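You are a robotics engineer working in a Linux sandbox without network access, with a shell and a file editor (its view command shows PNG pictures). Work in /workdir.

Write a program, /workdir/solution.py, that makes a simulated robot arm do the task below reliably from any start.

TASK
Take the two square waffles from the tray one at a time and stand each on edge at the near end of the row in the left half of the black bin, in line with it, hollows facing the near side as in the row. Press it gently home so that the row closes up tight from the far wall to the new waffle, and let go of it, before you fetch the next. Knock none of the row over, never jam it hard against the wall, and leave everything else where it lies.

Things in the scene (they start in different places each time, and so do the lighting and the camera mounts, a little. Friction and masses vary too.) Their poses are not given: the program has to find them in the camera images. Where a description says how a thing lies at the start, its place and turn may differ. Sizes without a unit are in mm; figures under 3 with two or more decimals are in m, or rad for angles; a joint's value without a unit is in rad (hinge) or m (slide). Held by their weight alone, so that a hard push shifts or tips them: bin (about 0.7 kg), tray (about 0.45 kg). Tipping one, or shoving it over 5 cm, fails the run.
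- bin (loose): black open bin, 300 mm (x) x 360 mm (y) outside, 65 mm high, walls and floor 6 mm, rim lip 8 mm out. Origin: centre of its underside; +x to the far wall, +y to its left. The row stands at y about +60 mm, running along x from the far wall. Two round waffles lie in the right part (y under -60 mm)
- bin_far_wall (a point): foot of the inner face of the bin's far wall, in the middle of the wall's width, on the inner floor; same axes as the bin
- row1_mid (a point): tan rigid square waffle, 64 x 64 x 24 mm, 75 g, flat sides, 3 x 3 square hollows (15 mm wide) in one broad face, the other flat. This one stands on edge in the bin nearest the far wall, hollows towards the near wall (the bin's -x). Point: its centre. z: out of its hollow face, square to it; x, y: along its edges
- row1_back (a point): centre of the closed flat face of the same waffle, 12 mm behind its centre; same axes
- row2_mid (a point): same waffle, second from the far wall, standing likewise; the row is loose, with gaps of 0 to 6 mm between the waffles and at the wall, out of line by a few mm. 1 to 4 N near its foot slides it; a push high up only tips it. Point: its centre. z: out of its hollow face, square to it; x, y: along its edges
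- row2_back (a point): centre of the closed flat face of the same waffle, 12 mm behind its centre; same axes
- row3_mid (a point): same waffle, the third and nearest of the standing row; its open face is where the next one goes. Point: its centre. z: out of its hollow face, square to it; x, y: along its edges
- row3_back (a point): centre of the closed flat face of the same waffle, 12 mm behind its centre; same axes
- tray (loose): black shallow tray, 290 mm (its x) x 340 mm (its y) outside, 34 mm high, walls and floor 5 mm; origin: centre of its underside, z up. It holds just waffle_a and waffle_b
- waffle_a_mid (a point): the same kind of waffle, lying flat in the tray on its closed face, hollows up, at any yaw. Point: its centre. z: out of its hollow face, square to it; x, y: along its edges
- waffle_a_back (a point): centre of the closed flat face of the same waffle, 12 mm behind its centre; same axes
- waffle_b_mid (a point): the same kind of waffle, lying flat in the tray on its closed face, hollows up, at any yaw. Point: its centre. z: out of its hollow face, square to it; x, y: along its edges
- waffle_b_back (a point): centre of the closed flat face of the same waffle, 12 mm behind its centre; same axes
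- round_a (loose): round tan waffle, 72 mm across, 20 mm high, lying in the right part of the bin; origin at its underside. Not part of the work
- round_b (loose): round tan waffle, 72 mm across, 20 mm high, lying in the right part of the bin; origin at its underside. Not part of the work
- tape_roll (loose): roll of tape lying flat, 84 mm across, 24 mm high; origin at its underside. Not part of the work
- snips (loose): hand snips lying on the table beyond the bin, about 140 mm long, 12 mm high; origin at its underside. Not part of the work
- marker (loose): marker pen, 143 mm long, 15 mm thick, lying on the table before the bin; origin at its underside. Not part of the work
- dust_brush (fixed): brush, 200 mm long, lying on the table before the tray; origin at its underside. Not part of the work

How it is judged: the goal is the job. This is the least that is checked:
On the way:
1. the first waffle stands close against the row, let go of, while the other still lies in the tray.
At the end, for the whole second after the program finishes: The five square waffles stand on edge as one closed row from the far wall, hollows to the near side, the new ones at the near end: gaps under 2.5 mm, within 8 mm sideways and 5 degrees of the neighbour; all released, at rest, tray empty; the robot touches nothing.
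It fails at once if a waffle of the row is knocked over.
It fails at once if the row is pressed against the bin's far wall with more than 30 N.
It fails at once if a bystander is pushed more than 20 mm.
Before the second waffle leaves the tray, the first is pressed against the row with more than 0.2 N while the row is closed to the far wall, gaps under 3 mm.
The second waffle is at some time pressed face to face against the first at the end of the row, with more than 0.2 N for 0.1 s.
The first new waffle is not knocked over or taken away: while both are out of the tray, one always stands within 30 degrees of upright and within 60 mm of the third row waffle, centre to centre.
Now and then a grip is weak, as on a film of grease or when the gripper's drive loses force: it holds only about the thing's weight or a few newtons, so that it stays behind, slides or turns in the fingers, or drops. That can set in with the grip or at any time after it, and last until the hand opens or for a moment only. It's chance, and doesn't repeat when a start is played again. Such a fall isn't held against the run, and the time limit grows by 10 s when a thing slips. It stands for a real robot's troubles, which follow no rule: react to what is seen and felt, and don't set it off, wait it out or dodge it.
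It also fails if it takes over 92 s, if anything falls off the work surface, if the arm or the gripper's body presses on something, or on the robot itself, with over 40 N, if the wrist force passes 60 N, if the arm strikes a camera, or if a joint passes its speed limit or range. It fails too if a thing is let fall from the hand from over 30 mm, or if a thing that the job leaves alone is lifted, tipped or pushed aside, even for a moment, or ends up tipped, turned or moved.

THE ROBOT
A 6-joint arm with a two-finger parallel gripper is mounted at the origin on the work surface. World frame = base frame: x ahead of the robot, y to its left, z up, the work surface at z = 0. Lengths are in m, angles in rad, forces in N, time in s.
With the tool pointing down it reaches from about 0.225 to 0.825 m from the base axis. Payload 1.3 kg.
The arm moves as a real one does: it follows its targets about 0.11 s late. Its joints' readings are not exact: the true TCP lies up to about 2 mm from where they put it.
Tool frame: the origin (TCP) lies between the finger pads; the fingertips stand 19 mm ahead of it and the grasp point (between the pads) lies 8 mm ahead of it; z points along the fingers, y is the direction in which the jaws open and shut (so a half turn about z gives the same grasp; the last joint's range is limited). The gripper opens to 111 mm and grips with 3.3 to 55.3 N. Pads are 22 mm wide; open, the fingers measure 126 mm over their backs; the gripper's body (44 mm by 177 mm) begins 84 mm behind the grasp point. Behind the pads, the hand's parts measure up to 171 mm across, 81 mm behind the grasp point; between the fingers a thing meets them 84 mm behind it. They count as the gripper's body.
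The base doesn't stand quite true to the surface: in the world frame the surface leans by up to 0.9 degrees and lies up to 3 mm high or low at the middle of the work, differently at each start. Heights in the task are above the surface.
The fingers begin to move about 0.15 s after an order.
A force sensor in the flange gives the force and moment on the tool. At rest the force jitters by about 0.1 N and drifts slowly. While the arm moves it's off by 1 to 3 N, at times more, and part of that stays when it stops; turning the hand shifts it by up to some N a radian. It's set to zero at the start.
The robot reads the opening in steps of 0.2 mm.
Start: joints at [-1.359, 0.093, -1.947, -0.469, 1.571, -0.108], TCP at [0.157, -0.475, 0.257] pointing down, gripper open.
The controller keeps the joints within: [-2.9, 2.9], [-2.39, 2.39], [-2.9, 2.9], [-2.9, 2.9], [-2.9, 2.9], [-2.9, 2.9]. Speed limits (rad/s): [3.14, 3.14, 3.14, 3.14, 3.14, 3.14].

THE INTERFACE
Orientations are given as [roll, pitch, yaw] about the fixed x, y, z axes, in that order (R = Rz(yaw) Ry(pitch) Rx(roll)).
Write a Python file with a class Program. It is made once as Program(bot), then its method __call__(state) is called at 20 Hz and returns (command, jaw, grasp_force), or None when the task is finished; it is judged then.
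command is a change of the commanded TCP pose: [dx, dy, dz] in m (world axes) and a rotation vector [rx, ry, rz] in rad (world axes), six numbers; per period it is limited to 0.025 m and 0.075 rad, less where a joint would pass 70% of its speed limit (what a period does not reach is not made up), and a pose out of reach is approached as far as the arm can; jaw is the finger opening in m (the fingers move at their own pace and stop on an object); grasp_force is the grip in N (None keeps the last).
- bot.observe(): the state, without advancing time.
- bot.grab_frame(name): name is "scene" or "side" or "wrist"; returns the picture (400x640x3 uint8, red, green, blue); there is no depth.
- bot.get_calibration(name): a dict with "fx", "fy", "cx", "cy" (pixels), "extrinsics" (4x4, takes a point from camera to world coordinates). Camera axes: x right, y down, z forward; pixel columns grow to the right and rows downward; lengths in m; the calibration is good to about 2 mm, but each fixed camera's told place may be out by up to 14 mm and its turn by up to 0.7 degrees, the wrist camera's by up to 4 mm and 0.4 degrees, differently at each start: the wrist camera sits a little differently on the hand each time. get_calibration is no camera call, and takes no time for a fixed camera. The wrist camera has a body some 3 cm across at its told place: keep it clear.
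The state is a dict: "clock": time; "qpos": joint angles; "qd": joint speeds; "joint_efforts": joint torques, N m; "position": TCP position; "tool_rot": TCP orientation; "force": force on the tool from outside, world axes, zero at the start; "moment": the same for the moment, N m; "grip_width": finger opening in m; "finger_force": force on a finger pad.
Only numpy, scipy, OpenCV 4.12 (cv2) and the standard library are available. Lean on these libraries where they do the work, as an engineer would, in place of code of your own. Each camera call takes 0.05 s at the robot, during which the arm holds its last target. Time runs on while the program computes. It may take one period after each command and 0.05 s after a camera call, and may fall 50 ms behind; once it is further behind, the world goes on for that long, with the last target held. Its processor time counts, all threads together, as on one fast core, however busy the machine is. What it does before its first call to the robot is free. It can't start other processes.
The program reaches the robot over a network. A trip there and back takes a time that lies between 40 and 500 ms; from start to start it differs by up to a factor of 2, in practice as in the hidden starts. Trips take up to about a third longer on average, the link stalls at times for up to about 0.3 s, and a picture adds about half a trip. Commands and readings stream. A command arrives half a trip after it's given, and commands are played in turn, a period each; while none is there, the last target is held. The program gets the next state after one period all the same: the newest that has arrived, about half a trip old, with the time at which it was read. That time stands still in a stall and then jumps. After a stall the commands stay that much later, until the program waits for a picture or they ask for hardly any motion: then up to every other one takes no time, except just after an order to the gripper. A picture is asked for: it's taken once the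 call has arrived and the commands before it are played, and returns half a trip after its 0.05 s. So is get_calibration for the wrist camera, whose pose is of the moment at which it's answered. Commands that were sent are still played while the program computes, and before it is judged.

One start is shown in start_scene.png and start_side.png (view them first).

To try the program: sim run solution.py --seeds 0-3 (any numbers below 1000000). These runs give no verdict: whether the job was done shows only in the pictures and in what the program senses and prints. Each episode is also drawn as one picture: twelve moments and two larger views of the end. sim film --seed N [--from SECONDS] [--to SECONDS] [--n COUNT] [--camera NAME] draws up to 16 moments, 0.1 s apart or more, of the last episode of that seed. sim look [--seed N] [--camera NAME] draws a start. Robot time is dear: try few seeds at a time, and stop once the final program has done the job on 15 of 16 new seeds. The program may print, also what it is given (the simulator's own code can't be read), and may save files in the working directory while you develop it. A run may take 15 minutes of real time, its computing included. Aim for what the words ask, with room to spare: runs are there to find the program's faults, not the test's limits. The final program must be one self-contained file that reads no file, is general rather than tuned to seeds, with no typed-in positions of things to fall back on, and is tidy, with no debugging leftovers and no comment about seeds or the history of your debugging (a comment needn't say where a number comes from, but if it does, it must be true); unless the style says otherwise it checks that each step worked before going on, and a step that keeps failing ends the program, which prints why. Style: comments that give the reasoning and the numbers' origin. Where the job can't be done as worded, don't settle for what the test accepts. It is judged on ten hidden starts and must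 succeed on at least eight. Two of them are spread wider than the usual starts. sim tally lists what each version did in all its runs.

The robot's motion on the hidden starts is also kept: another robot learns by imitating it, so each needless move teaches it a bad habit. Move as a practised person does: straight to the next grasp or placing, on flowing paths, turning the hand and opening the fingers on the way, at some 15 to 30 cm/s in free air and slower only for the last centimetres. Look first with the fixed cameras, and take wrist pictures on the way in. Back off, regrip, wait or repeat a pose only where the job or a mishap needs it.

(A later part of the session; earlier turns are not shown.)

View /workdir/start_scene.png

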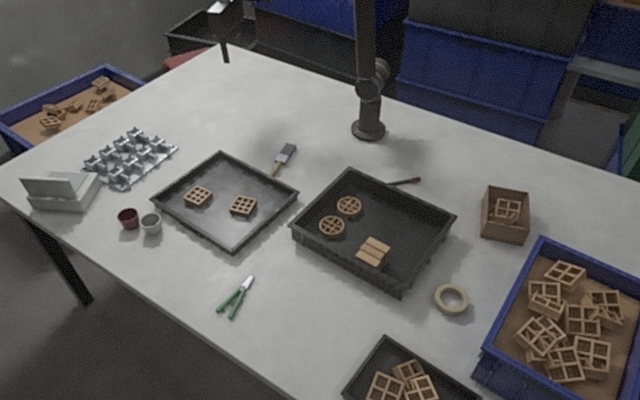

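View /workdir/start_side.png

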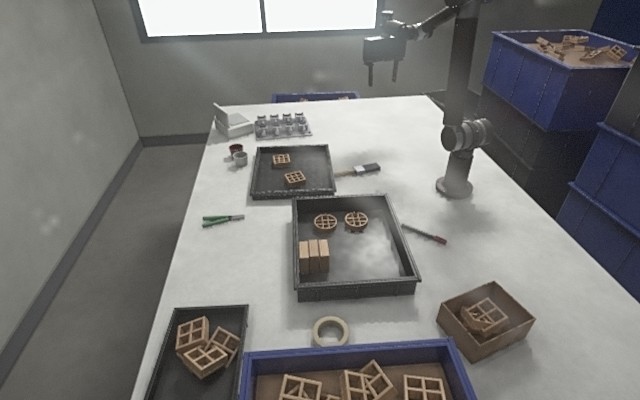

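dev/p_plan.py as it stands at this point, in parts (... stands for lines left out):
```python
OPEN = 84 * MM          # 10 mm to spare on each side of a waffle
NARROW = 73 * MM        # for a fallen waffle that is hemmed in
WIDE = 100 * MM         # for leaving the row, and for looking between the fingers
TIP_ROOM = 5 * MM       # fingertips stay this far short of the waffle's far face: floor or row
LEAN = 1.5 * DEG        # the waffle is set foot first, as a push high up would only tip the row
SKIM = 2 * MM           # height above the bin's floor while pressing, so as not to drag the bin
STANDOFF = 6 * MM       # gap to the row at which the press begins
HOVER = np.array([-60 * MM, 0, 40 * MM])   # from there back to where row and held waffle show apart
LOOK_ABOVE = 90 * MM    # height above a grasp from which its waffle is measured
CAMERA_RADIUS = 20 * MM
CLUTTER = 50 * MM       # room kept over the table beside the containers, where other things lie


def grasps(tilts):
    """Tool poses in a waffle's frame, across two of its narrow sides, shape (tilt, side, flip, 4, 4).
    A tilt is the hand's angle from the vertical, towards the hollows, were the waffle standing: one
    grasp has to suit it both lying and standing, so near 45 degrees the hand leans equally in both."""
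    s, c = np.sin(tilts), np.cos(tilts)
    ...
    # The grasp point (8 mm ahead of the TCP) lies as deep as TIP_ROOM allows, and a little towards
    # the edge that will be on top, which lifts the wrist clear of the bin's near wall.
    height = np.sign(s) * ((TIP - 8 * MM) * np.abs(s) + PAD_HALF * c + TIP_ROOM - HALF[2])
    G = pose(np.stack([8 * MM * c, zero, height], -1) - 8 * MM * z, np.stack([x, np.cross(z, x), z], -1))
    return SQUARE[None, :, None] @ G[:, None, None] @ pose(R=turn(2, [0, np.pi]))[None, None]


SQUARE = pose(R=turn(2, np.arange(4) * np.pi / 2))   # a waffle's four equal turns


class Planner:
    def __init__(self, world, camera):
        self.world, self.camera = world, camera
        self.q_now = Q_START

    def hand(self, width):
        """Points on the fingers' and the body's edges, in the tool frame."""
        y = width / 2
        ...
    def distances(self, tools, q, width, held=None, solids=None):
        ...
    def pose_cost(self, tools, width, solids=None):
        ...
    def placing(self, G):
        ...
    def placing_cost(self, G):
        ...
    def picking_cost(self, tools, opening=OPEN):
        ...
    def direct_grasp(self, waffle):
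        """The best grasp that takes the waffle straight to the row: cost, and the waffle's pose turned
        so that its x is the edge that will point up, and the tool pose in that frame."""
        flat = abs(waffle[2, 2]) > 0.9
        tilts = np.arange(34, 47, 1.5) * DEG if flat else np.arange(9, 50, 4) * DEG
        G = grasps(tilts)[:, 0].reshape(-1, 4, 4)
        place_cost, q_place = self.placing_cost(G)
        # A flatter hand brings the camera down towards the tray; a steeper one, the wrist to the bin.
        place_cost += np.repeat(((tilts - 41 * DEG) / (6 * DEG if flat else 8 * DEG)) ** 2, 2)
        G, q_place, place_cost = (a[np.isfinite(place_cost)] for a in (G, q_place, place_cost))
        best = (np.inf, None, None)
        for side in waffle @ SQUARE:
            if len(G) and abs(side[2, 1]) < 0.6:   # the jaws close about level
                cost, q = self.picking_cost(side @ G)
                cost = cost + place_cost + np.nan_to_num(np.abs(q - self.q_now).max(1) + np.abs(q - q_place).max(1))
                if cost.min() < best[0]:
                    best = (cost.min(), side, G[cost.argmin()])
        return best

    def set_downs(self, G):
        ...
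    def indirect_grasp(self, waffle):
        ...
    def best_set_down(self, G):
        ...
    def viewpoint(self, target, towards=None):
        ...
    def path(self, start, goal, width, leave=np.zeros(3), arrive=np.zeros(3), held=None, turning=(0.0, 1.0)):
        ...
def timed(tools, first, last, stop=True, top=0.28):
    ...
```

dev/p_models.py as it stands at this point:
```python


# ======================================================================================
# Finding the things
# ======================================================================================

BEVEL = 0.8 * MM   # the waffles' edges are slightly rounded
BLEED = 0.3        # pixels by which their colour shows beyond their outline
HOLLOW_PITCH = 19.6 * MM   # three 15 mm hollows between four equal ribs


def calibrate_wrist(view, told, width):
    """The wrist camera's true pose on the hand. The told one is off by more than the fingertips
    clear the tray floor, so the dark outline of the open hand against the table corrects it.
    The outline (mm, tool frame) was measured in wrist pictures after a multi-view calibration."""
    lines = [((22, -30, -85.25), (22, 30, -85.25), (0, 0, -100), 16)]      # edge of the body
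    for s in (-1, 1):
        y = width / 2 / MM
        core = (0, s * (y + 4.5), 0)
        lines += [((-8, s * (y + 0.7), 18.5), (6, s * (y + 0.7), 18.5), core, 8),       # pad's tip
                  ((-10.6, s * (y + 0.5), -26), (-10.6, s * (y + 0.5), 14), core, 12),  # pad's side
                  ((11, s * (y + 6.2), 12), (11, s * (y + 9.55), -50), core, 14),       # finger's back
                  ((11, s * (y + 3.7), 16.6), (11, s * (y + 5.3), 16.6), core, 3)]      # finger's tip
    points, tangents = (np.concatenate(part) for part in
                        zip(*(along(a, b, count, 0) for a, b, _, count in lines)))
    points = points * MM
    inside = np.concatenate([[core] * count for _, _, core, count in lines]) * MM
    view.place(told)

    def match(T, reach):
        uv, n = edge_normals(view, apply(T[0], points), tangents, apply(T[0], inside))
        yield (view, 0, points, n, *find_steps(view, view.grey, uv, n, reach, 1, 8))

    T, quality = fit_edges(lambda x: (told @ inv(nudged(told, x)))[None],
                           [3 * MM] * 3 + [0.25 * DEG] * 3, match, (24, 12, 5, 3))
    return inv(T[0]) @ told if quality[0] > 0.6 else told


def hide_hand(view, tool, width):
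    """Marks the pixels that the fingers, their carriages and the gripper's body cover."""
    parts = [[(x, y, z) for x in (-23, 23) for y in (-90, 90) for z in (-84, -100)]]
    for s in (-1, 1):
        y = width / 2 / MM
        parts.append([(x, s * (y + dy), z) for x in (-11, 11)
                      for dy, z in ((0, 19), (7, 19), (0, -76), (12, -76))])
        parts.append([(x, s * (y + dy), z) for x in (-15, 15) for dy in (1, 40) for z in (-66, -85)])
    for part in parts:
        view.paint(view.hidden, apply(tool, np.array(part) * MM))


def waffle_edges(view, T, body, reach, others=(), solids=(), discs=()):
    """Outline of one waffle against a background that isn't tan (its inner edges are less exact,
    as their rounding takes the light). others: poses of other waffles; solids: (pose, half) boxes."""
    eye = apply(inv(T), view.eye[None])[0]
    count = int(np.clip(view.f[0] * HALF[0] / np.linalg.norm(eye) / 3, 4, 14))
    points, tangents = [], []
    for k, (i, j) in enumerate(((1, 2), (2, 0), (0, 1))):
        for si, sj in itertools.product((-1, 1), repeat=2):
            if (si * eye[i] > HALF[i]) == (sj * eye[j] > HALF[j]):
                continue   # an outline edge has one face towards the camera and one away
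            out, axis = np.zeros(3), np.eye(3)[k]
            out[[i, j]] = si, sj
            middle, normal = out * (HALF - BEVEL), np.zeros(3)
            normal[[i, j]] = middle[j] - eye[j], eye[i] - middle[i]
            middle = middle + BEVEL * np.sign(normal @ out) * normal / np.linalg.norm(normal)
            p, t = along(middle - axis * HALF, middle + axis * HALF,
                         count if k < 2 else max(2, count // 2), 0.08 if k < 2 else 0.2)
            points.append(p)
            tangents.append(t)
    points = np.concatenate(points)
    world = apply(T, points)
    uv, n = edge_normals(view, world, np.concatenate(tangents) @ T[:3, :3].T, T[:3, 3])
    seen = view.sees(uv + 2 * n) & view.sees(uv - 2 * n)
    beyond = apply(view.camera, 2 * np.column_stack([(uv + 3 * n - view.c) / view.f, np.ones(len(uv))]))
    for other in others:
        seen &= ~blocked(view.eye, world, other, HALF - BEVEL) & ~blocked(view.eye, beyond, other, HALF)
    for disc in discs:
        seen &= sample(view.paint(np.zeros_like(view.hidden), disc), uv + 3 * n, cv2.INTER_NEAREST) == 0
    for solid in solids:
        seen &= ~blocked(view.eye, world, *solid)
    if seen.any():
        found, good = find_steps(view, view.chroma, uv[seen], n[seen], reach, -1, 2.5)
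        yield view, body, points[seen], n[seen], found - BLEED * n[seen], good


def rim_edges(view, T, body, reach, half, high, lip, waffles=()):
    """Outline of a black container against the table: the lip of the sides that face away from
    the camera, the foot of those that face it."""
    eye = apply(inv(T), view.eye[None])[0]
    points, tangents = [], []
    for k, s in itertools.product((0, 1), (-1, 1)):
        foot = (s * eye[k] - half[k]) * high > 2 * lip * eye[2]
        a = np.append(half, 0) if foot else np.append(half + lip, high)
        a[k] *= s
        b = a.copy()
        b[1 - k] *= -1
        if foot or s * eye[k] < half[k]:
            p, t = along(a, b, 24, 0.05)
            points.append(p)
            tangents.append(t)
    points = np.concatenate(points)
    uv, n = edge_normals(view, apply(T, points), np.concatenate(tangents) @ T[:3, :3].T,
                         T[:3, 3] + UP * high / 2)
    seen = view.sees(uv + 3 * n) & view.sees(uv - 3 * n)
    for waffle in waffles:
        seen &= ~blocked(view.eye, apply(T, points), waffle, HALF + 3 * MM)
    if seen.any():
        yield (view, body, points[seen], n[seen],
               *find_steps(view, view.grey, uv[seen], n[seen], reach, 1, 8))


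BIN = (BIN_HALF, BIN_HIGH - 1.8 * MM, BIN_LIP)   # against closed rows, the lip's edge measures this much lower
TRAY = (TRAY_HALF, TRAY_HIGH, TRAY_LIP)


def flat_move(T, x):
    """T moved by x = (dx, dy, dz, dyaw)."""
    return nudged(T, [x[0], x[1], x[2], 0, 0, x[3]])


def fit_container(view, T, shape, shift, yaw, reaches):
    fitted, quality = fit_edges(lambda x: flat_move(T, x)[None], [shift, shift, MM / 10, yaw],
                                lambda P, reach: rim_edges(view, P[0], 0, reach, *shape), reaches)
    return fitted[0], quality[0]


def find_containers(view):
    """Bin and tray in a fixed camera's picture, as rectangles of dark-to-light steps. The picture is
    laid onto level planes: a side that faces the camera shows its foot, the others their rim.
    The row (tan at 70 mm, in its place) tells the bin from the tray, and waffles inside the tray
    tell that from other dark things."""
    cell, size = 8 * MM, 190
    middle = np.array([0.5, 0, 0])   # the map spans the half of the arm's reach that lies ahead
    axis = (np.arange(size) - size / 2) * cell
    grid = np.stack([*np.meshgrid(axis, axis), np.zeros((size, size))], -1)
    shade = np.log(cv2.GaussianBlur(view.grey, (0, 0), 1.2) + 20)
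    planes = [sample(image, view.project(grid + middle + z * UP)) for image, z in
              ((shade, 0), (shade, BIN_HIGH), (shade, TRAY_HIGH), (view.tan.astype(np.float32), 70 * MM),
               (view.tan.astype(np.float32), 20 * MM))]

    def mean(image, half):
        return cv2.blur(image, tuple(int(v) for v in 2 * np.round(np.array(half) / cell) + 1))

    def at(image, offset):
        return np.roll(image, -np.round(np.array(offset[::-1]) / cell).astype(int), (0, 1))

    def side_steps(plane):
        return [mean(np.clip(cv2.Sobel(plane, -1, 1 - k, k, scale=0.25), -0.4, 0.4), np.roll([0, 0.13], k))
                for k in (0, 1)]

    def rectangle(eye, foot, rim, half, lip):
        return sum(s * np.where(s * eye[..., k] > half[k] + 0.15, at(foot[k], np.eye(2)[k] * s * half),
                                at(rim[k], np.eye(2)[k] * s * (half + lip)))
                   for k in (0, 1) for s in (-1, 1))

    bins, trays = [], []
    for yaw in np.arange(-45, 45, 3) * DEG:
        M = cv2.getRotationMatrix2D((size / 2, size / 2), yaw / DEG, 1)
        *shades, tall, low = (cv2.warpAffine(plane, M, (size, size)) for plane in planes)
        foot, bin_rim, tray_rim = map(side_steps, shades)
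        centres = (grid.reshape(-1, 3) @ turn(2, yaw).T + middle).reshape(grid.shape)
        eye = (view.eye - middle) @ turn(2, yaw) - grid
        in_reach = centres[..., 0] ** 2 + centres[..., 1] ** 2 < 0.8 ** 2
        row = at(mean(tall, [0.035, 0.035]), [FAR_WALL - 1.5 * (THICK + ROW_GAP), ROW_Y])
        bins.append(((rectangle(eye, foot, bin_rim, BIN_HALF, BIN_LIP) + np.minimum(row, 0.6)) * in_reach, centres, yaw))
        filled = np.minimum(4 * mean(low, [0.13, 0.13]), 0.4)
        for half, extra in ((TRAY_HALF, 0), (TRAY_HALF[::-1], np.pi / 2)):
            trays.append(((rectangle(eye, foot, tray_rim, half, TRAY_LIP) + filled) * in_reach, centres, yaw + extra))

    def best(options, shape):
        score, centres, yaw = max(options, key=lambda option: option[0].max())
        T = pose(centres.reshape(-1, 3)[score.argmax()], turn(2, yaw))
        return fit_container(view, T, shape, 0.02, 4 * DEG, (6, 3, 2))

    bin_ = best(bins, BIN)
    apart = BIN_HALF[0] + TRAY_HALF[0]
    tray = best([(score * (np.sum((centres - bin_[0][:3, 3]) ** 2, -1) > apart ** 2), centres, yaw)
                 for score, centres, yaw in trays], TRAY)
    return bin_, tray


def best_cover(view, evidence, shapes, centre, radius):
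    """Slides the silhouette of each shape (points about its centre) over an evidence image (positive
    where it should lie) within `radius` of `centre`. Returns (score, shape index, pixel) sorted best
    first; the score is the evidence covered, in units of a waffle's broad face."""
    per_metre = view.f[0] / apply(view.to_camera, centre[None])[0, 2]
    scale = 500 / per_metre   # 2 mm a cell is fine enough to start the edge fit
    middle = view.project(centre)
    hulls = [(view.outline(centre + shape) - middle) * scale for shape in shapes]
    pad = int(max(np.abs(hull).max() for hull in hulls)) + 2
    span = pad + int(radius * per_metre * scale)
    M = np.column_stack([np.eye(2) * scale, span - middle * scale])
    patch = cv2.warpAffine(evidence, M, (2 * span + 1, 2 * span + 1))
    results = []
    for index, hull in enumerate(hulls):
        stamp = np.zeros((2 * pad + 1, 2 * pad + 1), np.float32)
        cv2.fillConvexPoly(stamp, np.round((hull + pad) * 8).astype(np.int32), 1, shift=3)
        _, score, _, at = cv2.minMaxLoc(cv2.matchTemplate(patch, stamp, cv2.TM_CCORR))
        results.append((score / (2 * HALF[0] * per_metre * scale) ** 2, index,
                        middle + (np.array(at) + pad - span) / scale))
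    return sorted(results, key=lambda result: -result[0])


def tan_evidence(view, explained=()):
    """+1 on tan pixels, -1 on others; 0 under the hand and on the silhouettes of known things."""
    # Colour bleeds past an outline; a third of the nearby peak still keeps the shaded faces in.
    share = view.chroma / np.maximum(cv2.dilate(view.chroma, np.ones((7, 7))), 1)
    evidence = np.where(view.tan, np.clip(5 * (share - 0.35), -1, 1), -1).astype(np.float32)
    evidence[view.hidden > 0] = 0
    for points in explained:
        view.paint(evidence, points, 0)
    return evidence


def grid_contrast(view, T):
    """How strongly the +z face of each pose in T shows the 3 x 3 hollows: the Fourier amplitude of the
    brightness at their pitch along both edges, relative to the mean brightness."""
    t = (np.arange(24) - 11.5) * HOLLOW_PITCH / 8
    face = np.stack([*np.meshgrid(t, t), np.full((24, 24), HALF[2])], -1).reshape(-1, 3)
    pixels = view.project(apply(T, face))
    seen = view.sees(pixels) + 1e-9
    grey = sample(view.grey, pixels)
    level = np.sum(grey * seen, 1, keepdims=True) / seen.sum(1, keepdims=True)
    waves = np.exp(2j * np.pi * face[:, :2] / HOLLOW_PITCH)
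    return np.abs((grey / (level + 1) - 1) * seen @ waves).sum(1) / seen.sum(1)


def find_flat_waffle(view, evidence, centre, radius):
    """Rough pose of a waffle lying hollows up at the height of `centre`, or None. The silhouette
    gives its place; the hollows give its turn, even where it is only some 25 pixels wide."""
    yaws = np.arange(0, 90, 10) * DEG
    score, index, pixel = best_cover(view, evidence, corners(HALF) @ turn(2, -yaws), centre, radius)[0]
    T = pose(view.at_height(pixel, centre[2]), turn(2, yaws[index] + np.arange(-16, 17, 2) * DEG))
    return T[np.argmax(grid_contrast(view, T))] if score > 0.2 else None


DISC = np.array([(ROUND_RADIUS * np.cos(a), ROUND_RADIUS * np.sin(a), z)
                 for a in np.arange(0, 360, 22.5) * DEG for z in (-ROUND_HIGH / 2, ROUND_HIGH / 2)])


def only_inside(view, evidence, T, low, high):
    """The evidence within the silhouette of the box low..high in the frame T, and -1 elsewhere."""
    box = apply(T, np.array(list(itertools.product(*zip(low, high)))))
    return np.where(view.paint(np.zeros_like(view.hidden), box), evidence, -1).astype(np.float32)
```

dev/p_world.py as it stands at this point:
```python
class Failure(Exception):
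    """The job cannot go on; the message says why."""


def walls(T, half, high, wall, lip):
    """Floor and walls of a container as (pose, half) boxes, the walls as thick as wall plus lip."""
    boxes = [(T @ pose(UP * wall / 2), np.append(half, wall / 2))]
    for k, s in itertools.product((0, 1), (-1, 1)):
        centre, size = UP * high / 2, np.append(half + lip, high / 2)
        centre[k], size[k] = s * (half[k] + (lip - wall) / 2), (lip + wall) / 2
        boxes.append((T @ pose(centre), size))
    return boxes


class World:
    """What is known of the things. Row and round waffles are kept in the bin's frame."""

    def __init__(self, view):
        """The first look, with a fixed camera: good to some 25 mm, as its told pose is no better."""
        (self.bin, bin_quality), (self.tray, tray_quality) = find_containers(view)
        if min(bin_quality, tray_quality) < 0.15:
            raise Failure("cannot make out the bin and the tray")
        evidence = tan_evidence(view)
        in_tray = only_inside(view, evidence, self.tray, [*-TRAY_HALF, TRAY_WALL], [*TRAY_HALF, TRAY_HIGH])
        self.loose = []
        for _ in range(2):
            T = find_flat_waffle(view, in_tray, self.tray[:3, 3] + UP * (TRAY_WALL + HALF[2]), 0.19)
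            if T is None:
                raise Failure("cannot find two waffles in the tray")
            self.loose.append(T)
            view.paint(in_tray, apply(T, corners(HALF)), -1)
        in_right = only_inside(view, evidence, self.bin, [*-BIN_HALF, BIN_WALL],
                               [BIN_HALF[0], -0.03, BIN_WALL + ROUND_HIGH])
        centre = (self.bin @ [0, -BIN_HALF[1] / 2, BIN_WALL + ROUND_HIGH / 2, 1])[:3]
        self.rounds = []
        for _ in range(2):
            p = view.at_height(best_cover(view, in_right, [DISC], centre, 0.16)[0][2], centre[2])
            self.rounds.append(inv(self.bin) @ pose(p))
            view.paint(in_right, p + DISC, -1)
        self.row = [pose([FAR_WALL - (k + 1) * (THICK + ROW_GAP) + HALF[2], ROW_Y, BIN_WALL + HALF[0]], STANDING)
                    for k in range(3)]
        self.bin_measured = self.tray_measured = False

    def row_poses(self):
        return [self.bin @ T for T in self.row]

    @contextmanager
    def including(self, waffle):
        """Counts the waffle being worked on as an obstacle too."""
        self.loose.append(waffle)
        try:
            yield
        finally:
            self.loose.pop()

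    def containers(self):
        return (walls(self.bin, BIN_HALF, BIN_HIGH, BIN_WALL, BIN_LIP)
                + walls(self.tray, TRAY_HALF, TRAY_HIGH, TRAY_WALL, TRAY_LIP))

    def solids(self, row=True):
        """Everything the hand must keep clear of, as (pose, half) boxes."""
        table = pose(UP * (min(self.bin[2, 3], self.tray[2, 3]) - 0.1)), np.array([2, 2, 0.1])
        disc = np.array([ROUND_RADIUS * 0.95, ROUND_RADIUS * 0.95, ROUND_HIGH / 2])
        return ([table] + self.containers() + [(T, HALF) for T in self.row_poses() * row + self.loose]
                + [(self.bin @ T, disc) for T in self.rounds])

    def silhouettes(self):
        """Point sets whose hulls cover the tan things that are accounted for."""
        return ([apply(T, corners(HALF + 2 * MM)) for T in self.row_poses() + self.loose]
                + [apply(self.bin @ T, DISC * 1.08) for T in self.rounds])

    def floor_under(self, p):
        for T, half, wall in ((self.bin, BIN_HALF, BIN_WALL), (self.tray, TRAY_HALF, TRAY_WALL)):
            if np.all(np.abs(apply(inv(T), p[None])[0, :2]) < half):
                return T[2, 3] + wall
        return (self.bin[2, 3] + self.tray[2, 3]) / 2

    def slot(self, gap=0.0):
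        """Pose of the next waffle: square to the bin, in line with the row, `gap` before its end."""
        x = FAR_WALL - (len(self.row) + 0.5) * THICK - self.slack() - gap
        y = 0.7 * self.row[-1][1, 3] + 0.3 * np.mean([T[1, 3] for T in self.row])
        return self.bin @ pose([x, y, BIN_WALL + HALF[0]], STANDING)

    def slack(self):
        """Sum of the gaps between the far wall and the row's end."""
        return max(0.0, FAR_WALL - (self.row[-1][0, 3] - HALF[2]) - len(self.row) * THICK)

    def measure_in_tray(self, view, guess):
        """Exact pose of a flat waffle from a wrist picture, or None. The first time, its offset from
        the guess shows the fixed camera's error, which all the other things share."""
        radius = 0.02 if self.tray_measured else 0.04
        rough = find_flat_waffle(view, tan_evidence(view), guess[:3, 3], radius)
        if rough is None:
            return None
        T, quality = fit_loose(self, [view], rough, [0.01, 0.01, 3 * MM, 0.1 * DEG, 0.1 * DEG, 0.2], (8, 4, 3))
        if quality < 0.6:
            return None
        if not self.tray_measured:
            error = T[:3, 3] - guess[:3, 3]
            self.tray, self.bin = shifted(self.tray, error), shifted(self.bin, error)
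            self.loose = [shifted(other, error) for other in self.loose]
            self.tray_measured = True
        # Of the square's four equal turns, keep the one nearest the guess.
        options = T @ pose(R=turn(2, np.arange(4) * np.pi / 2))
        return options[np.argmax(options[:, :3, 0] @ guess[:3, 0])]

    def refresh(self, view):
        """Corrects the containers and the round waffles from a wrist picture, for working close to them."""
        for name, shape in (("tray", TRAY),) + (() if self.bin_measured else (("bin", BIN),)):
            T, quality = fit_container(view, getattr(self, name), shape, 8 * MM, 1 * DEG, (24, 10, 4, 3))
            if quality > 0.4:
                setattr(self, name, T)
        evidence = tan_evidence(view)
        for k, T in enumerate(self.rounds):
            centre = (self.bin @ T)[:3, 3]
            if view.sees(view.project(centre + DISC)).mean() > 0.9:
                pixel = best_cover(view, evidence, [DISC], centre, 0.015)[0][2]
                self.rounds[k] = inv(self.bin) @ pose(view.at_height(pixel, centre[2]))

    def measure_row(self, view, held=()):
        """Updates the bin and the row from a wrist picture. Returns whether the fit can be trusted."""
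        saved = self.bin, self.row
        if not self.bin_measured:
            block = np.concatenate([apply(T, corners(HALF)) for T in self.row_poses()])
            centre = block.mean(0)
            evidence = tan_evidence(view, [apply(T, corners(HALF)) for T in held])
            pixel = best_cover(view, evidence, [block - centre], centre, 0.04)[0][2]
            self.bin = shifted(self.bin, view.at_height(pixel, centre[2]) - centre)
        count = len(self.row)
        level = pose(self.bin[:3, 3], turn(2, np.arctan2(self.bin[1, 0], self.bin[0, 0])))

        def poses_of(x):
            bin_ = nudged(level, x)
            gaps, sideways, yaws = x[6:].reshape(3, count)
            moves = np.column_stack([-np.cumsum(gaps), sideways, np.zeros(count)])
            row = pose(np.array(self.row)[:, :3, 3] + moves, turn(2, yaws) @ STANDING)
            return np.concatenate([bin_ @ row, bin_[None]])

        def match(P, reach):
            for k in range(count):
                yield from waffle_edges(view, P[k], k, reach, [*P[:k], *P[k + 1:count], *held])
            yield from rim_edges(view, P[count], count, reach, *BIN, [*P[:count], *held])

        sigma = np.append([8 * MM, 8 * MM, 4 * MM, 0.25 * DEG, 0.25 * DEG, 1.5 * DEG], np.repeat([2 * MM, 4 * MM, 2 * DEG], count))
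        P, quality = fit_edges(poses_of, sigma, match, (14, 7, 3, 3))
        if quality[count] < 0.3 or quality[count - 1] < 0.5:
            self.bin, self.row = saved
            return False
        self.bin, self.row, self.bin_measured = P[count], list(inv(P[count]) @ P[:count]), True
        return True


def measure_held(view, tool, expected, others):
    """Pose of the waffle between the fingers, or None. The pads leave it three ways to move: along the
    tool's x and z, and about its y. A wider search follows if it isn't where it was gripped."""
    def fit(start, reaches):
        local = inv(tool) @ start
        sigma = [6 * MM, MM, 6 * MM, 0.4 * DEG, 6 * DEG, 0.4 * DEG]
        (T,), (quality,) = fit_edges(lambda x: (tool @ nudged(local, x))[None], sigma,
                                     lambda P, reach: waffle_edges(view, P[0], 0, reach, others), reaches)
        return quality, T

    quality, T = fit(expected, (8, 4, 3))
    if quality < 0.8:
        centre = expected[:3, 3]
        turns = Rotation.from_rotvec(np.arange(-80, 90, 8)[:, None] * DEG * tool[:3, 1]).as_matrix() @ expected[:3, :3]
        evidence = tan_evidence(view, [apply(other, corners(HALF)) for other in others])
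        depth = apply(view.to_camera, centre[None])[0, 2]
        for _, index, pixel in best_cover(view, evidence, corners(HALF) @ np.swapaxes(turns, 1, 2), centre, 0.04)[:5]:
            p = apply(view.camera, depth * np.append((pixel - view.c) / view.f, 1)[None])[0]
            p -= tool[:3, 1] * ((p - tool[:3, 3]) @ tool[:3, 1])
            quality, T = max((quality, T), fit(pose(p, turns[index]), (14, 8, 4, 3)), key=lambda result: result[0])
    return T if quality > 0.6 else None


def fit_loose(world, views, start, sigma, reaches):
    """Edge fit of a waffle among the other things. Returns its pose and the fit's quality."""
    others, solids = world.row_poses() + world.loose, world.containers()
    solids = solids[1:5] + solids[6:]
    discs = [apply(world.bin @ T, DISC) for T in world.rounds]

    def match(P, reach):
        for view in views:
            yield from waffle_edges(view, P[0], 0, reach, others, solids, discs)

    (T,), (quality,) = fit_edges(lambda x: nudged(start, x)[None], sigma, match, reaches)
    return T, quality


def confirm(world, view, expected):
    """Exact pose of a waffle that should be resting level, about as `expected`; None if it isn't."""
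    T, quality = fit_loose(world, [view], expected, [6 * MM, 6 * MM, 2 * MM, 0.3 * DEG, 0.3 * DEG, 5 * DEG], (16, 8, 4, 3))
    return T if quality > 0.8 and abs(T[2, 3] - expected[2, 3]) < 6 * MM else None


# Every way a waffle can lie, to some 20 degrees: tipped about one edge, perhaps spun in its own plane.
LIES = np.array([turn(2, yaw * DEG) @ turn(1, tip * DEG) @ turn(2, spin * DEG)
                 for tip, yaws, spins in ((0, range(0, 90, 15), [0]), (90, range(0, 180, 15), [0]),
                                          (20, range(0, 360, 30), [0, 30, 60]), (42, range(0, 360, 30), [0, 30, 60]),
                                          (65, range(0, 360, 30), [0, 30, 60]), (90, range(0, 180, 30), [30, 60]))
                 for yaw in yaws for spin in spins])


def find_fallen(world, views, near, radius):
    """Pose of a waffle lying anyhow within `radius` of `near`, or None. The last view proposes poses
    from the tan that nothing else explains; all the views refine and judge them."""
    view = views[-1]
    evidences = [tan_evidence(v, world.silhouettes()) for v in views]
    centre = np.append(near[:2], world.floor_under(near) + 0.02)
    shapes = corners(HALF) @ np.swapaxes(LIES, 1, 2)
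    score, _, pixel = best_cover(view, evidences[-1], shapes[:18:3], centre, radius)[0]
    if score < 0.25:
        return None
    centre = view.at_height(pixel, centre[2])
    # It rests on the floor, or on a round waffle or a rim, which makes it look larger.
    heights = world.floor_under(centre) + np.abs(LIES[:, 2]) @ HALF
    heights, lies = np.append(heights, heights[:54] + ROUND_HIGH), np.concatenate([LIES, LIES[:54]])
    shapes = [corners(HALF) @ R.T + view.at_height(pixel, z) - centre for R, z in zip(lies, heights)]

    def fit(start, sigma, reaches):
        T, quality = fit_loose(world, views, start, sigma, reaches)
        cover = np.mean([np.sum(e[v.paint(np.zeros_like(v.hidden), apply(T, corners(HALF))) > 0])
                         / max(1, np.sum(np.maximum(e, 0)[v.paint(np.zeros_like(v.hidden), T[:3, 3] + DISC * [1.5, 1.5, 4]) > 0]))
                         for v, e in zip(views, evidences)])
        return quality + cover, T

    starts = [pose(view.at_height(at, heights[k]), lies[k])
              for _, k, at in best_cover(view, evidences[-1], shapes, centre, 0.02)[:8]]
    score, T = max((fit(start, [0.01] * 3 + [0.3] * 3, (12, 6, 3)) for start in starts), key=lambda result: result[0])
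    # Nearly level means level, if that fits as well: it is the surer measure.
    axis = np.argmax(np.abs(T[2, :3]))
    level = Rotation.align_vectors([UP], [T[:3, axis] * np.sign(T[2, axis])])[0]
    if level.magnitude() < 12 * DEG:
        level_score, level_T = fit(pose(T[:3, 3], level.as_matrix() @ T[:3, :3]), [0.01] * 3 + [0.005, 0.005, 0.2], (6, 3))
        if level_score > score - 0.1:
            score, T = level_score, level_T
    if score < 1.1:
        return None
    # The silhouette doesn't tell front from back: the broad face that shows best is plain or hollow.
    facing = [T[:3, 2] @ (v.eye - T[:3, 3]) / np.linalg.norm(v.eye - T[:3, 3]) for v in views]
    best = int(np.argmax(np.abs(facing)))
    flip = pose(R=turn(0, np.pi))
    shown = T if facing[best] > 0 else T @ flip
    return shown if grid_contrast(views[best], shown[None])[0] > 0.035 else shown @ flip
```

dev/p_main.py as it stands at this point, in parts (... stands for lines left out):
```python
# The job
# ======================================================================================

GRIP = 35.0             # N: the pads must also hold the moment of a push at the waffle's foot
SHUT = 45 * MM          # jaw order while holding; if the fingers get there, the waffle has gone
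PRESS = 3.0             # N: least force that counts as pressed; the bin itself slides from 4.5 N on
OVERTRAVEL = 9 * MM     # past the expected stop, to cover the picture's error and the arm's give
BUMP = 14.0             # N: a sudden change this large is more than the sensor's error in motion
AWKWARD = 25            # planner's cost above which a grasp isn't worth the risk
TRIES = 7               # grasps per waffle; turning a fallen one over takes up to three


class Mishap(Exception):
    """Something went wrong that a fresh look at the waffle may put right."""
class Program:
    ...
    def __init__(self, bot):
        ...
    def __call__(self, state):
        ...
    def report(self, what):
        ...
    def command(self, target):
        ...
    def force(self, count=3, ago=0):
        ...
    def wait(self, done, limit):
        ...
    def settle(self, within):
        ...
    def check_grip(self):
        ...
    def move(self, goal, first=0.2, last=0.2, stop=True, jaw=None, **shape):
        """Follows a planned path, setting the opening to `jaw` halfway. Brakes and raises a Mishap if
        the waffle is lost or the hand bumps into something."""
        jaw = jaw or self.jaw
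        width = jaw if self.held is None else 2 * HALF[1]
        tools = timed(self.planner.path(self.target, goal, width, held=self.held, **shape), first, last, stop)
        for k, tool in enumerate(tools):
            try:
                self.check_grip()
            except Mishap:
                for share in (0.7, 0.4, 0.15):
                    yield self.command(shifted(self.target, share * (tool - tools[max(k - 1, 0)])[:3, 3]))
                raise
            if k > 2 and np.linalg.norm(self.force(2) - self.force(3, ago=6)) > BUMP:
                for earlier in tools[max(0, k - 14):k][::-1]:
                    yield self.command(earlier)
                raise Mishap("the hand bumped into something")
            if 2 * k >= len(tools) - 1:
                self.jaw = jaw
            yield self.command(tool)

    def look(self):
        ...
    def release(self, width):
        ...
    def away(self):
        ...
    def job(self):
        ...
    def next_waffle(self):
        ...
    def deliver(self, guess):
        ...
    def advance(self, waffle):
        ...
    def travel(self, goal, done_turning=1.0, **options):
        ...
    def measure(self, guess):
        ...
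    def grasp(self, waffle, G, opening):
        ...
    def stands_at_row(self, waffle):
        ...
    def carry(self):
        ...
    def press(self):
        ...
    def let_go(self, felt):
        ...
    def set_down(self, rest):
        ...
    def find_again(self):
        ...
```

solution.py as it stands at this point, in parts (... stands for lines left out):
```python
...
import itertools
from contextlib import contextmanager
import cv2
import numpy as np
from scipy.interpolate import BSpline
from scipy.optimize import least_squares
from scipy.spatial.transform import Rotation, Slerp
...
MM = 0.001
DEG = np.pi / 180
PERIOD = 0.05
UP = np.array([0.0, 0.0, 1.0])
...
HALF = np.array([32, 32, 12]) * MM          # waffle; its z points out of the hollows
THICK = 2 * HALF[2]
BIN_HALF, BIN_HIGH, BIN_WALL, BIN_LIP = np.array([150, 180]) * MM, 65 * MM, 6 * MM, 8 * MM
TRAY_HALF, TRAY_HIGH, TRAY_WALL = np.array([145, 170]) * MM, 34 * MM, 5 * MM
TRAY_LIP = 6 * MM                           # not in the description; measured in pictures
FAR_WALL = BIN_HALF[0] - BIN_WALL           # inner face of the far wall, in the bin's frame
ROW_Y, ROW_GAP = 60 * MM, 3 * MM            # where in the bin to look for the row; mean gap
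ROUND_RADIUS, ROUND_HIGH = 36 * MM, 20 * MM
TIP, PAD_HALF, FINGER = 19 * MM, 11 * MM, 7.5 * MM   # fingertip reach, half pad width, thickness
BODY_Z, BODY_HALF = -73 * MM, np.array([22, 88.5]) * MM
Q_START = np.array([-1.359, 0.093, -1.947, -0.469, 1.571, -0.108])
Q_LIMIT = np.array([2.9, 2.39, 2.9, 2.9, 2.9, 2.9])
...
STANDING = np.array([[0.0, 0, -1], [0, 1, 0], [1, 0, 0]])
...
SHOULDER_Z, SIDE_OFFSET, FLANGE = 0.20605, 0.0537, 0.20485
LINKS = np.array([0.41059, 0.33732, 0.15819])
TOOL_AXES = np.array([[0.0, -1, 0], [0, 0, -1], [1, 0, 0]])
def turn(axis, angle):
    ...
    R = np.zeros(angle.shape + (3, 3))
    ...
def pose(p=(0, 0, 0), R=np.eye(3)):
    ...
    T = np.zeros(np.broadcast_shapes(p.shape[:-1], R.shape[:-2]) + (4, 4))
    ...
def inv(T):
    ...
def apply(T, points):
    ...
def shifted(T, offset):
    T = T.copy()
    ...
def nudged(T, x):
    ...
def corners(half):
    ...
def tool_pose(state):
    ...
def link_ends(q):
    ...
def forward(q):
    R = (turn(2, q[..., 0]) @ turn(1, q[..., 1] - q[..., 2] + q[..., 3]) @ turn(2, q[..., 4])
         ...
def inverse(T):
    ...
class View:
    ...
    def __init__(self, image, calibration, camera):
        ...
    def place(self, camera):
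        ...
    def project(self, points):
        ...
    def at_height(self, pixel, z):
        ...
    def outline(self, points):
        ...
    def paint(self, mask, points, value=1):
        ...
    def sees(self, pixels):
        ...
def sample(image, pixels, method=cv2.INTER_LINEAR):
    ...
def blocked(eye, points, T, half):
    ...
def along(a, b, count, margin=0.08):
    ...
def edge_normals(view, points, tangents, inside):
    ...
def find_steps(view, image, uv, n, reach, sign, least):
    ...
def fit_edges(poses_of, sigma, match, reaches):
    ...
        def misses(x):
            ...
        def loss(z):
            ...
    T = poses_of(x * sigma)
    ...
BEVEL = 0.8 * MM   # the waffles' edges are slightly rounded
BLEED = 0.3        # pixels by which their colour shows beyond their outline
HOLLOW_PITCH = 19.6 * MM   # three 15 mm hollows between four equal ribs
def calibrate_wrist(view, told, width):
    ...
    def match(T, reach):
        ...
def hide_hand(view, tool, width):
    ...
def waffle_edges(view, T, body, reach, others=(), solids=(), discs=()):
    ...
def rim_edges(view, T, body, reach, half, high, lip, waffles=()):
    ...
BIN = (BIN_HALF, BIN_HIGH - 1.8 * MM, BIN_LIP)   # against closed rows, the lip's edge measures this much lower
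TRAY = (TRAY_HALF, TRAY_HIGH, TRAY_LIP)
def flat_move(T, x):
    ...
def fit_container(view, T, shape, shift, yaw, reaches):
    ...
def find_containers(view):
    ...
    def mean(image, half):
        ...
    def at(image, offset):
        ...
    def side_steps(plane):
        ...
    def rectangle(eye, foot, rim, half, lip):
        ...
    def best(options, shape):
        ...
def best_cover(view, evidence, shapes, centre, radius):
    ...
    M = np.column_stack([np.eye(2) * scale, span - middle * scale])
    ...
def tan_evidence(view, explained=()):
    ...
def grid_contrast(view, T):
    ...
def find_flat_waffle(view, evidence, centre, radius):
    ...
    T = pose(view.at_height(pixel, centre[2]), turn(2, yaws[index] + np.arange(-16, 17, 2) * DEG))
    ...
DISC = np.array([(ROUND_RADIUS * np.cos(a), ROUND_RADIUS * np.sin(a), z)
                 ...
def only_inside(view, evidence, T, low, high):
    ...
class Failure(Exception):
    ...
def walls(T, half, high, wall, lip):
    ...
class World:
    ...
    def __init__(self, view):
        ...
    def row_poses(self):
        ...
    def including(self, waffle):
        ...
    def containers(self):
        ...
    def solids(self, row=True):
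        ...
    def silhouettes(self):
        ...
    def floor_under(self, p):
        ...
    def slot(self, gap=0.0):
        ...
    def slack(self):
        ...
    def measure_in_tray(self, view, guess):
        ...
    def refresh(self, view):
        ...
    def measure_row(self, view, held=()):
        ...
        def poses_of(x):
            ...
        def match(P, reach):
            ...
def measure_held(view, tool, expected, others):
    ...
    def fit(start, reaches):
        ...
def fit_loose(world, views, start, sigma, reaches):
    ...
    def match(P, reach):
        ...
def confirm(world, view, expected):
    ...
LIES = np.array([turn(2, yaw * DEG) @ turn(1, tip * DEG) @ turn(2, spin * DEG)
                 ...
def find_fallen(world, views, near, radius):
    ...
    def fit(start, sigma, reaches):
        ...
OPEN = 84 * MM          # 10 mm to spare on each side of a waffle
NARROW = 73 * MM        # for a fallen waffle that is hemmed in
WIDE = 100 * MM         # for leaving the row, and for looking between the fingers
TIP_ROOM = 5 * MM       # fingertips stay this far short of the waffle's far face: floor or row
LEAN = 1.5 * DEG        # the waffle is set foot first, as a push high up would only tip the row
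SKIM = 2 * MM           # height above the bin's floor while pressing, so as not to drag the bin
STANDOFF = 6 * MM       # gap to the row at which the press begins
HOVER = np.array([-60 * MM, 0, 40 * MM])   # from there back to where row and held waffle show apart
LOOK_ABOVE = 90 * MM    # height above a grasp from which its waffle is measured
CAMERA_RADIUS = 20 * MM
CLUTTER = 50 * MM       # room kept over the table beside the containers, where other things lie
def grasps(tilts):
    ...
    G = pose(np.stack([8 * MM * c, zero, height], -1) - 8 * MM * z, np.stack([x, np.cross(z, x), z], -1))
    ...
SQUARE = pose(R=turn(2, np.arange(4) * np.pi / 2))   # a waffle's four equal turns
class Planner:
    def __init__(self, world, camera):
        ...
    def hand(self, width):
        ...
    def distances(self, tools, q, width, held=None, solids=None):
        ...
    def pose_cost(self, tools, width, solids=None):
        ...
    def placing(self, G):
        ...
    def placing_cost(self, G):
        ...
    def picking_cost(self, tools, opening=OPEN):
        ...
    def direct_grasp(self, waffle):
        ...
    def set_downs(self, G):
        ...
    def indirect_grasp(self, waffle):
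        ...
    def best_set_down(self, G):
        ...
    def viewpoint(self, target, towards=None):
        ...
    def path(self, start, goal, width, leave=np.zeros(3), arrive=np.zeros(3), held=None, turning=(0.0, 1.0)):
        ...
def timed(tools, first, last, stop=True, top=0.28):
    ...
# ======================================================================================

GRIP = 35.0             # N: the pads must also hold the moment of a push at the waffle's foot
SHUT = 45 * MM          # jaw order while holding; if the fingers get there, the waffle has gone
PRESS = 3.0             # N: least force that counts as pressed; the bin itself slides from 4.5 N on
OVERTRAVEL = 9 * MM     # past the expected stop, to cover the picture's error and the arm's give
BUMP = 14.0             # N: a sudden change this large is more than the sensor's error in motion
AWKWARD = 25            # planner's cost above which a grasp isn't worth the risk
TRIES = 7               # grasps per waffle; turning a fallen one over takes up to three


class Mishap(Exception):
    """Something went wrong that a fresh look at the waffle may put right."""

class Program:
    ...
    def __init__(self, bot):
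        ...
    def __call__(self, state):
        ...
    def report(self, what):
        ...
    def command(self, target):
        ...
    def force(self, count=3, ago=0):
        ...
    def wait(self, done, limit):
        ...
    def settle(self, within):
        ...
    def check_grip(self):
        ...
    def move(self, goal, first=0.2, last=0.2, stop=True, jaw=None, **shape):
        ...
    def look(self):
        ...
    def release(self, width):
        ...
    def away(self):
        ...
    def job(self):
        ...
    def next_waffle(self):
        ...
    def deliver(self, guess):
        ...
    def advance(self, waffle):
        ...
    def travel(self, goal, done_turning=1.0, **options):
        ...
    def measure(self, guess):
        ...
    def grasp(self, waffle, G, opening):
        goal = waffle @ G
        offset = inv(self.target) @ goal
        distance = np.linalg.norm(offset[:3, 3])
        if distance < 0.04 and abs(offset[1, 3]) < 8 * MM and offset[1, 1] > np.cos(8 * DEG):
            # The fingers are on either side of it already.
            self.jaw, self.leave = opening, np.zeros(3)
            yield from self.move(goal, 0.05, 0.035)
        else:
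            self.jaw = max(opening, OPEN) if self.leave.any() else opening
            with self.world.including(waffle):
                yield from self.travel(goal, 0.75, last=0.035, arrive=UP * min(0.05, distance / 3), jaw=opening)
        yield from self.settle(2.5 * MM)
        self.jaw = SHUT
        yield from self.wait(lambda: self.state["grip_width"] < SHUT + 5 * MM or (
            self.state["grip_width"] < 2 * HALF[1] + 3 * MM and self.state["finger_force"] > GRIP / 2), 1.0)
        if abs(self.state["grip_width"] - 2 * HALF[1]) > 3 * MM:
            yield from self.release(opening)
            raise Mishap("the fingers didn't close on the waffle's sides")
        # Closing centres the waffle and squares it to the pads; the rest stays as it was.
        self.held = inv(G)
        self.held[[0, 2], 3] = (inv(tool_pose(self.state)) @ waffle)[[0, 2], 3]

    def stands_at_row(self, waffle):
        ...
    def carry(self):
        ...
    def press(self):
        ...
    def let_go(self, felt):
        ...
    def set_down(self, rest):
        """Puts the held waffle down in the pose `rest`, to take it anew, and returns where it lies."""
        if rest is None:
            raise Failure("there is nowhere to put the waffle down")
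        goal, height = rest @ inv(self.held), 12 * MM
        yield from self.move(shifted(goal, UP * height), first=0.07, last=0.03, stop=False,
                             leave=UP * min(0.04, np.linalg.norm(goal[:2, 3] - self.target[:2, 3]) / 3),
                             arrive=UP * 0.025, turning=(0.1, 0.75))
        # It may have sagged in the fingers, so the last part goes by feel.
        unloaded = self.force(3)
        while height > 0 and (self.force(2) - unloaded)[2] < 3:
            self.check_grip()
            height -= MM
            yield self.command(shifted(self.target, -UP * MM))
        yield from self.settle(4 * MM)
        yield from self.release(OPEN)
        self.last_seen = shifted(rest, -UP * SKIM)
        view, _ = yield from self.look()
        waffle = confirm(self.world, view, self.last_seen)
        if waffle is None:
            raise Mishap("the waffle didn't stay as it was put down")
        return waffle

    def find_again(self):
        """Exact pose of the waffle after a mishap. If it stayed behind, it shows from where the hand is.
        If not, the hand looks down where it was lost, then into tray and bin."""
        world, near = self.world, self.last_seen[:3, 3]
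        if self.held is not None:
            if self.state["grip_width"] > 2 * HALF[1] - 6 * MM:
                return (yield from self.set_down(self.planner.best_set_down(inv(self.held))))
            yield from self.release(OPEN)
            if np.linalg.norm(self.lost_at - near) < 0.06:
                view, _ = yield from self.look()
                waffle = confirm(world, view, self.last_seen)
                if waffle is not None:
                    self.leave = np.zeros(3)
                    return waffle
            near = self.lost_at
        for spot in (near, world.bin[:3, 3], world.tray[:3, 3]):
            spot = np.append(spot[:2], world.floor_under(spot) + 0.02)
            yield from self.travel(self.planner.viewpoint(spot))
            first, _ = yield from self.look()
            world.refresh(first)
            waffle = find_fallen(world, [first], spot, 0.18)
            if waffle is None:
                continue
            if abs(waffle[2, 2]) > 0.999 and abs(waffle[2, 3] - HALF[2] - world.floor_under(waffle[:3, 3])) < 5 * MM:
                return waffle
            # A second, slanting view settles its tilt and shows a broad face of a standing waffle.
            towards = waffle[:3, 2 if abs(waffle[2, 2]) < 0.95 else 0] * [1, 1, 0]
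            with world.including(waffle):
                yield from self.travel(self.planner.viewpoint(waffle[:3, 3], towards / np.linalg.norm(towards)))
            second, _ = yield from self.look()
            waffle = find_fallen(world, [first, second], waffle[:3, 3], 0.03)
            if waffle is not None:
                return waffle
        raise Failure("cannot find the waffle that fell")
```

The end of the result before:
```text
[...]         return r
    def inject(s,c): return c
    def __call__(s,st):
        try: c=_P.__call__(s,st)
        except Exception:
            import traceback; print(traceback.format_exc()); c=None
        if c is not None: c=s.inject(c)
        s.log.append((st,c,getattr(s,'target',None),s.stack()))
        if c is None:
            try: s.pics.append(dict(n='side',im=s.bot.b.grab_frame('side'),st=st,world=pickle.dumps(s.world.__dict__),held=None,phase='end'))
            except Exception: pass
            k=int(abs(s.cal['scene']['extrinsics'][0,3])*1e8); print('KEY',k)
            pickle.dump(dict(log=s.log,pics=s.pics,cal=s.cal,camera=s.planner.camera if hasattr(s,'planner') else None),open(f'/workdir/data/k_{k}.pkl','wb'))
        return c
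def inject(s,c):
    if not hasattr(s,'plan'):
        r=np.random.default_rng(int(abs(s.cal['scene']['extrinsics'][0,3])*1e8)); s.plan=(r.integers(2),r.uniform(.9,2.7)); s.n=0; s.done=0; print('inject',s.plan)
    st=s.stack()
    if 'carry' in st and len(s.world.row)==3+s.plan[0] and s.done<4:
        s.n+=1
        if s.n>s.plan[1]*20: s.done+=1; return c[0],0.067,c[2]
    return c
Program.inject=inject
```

```bash
cd /workdir && cat dev/plantest.py && cat > /tmp/e.py <<'E'
exec(open('dev/sub.py').read())
sub('p_plan.py',
("""        G = grasps(tilts)[:, 0].reshape(-1, 4, 4)
""","""        G = grasps(tilts)[:, 0, 0]   # camera on the row's side: from the other, the waffle would hide the row
"""),
("place_cost += np.repeat(((tilts - 41 * DEG) / (6 * DEG if flat else 8 * DEG)) ** 2, 2)","place_cost += ((tilts - 41 * DEG) / (6 * DEG if flat else 8 * DEG)) ** 2"),
("""

SQUARE = pose(R=turn(2, np.arange(4) * np.pi / 2))   # a waffle's four equal turns

""","\n"),
("""CLUTTER = 50 * MM       # room kept over the table beside the containers, where other things lie
""","""CLUTTER = 50 * MM       # room kept over the table beside the containers, where other things lie
"""))
sub('p_models.py',
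("""HOLLOW_PITCH = 19.6 * MM   # three 15 mm hollows between four equal ribs
""","""HOLLOW_PITCH = 19.6 * MM   # three 15 mm hollows between four equal ribs
SQUARE = pose(R=turn(2, np.arange(4) * np.pi / 2))   # a waffle's four equal turns
"""),
("reach, -1, 2.5)","reach, -1, 1.5)"))
sub('p_world.py',
("options = T @ pose(R=turn(2, np.arange(4) * np.pi / 2))","options = T @ SQUARE"),
("quality > 0.8 and abs(T[2, 3]","quality > 0.7 and abs(T[2, 3]"),
("""    return shown if grid_contrast(views[best], shown[None])[0] > 0.035 else shown @ flip""",
"""    # In pictures a plain face measures under 0.04 and a hollow one over 0.15.
    return shown if grid_contrast(views[best], shown[None])[0] > 0.08 else shown @ flip"""))
sub('p_main.py',
("BUMP = 14.0             # N: a sudden change this large is more than the sensor's error in motion",
 "BUMP = 11.0             # N: in free motion the sensor's reading was seen to jump by up to 7.5 N"),
("""                for earlier in tools[max(0, k - 14):k][::-1]:
""","""                # The arm trails by some four periods, so the way back starts from about where it is.
                for earlier in tools[max(0, k - 14):k][::-2][:2].tolist() + tools[max(0, k - 14):max(0, k - 3)][::-1].tolist():
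"""),
)
E
python3 /tmp/e.py; sed -n 1,30p dev/a19.py
```

```text
__name__='x'; exec(open('/workdir/dev/a12.py').read())
import time,sys,collections
rng=np.random.default_rng(int(sys.argv[1])); res=collections.Counter(); np.set_printoptions(legacy="1.25")
for n in range(int(sys.argv[2])):
    D=pickle.load(open(f'/workdir/data/run{rng.integers(10)}.pkl','rb')); i=[k for k,p in enumerate(D['pics']) if 'carry' in p['phase']][rng.choice([0,-1])]
    p,w,v,tool=load(D,i); w.measure_row(v,[tool@p['held']]); pl=Planner(w,D['camera']); pl.q_now=np.array([0,.3,-2,-.7,1.57,0])
    kind=rng.choice(['up','down','edge']); R=turn(2,rng.uniform(0,6.3))@{'up':np.eye(3),'down':turn(0,np.pi),'edge':STANDING}[kind]
    while True:
        where=rng.choice(['bin','bin','tray'])
        c=(w.bin@[rng.uniform(-.12,.08),rng.uniform(-.15,.13),.006,1] if where=='bin' else w.tray@[rng.uniform(-.1,.1),rng.uniform(-.05,.15),.005,1])[:3]
        W=pose(c+UP*(np.abs(R[2])@HALF),R); P=apply(W,np.array(list(itertools.product(np.linspace(-1,1,7),np.linspace(-1,1,7),(-.9,0,.9))))*HALF*.98)
        if not any((np.abs(apply(inv(T),P))<h).all(1).any() for T,h in w.solids()): break
    steps=0;t=time.process_time();W0=W; msg=''
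    try:
        while True:
            cost,side,G=pl.direct_grasp(W)
            if cost<=25:
                pl.path(side@G,pl.placing(G)[0],.064,UP*.05,UP*.03,inv(G),(.1,.95)); break
            G,o,rest=pl.indirect_grasp(W); goal=rest@inv(inv(G))
            with w.including(W): pl.path(forward(pl.q_now),W@G,o,UP*.06,UP*.05,None,(.15,.75))
            pl.path(W@G,shifted(goal,UP*.012),.064,UP*.04,UP*.025,inv(G),(.1,.75))
            pl.q_now=inverse(goal); W=shifted(rest,-UP*SKIM); steps+=1; msg+=' %.0f/%.0f->%.0f'%(np.arcsin(-G[2,2]*.9999)/DEG,o*1e3,rest[2,2])
            if steps>4: raise Failure('loop')
        res[where,kind,steps]+=1
        if steps>2: print('long',where,kind,msg)
    except Failure as e: res[where,kind,str(e)]+=1; print(where,kind,(inv(w.bin if where=='bin' else w.tray)@W0)[:2,3]*1e3,e,msg)
    res['tmax']=max(res['tmax'],time.process_time()-t)
for k in sorted(res,key=str): print(k,res[k])
import sys; exec(open('/workdir/dev/lib.py').read())
for seed in map(int,sys.argv[1:]):
    D=pickle.load(open(f'/workdir/data/run{seed}.pkl','rb')); L=D['log']; F=np.array([l[0]['force'] for l in L]); out=[]
    ch=[np.linalg.norm(F[i-1:i+1].mean(0)-F[i-8:i-5].mean(0)) for i in range(9,len(L)) if L[i][3][-1:]==['move'] and L[i-3][3][-1:]==['move']]
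    for i in range(1,len(L)):
        if 'grasp' in L[i-1][3] and 'grasp' not in L[i][3]:
            G=L[i-1][2]; j=i-1; e=[]
            while 'grasp' in L[j][3]:
                d=L[j][0]['position']-G[:3,3]
                if d[2]<.026 and L[j][0]['grip_width']>.07: e.append([d@G[:3,1],d[2]])
                j-=1
            e=np.array(e)*1e3; d=(L[i-1][0]['position']-G[:3,3])*1e3
            out.append('lat %.1f zmin %.1f end %s'%(np.abs(e[:,0]).max(),e[:,1].min(),d.round(1)))
    print(seed,'dF %.1f'%max(ch),' | '.join(out))
```

```bash
cd /workdir && cat > /tmp/e.py <<'E'
exec(open('dev/sub.py').read())
sub('p_main.py',
("""                # The arm trails by some four periods, so the way back starts from about where it is.
                for earlier in tools[max(0, k - 14):k][::-2][:2].tolist() + tools[max(0, k - 14):max(0, k - 3)][::-1].tolist():
""","""                # The arm trails by some four periods: skip as many of those as one command can span.
                trail = tools[max(0, k - 14):k][::-1]
                change = np.abs(trail[1:5] - trail[0])
                skip = np.sum((change[:, :3, 3].max(1) < 12 * MM) & (change[:, :3, :3].max((1, 2)) < 0.035))
                for earlier in trail[skip:]:
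"""),
("""            with self.world.including(waffle):
                yield from self.travel(goal, 0.75, last=0.035, arrive=UP * min(0.05, distance / 3), jaw=opening)
""","""            with self.world.including(waffle):
                if opening == OPEN and distance < 1.4 * LOOK_ABOVE and abs(offset[1, 3]) < 0.04:
                    yield from self.travel(goal, 0.75, last=0.035, arrive=UP * min(0.05, distance / 3), jaw=opening)
                else:
                    # After a long or sideways move the joints' play leaves the hand up to 14 mm off,
                    # more than the fingers have to spare. It comes true just above the waffle.
                    rise = (apply(waffle, corners(HALF))[:, 2].max() + 8 * MM
                            - apply(goal, self.planner.hand(opening))[:, 2].min())
                    yield from self.travel(shifted(goal, UP * rise), 0.9, last=0.06, arrive=UP * 0.03, jaw=opening)
                    yield from self.settle(2 * MM)
                    yield from self.move(goal, 0.05, 0.035)
"""),
("""        self.last_seen = shifted(rest, -UP * SKIM)
        view, _""","""        self.last_seen = shifted(rest, -UP * SKIM)
        yield from self.wait(lambda: False, SETTLING)
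        view, _"""),
("""            if np.linalg.norm(self.lost_at - near) < 0.06:
                view, _""","""            if np.linalg.norm(self.lost_at - near) < 0.06:
                yield from self.wait(lambda: False, SETTLING)
                view, _"""),
("""AWKWARD = 25 ""","""SETTLING = 0.25         # s for a waffle that was let go a little askew to rock to rest
AWKWARD = 25 """))
E
python3 /tmp/e.py; cat dev/p_head.py dev/p_geom.py dev/p_view.py dev/p_models.py dev/p_world.py dev/p_plan.py dev/p_main.py > solution.py; cat dev/lib.py | head -20; (python3 dev/plantest.py 1 80 & python3 dev/plantest.py 2 80 > /tmp/b.txt; wait; cat /tmp/b.txt); nproc
```

```text
import pickle
for f in ['p_geom','p_view','p_models','p_world','p_plan']: exec(open(f'/workdir/dev/{f}.py').read())
np.set_printoptions(precision=2,suppress=True,linewidth=170)
def draw(im,v,boxes,k=3,col=(0,255,0)):
    for T,h in boxes:
        C=apply(T,corners(h)); u=(v.project(C)+.5)*k-.5
        for a in range(8):
            for b in (1,2,4):
                if not a&b: cv2.line(im,tuple((u[a]*4).astype(int)),tuple((u[a|b]*4).astype(int)),col,1,cv2.LINE_AA,2)
    return im
def up(im,k=3): return cv2.resize(im,None,fx=k,fy=k,interpolation=cv2.INTER_CUBIC)
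bin edge [23.87 84.  ] the waffle lies where the hand cannot grasp it 
bin down [ 40.97 119.77] no free path 
bin edge [-109.76   81.56] the waffle lies where the hand cannot grasp it 
('bin', 'down', 'no free path') 1
('bin', 'down', 1) 8
('bin', 'down', 2) 1
('bin', 'edge', 'the waffle lies where the hand cannot grasp it') 2
('bin', 'edge', 0) 14
('bin', 'edge', 1) 3
('bin', 'up', 0) 8
('bin', 'up', 1) 6
('tray', 'down', 1) 11
('tray', 'edge', 0) 14
('tray', 'edge', 1) 1
('tray', 'up', 0) 10
('tray', 'up', 1) 1
tmax 0.39348865300000035
bin edge [-109.87   -3.56] the waffle lies where the hand cannot grasp it 
bin edge [-101.02   77.18] the waffle lies where the hand cannot grasp it 
('bin', 'down', 1) 15
('bin', 'edge', 'the waffle lies where the hand cannot grasp it') 2
('bin', 'edge', 0) 11
('bin', 'edge', 1) 1
('bin', 'up', 0) 5
('bin', 'up', 1) 11
('tray', 'down', 1) 16
('tray', 'edge', 0) 7
('tray', 'edge', 1) 3
('tray', 'up', 0) 9
tmax 0.4372253939999986
4
```

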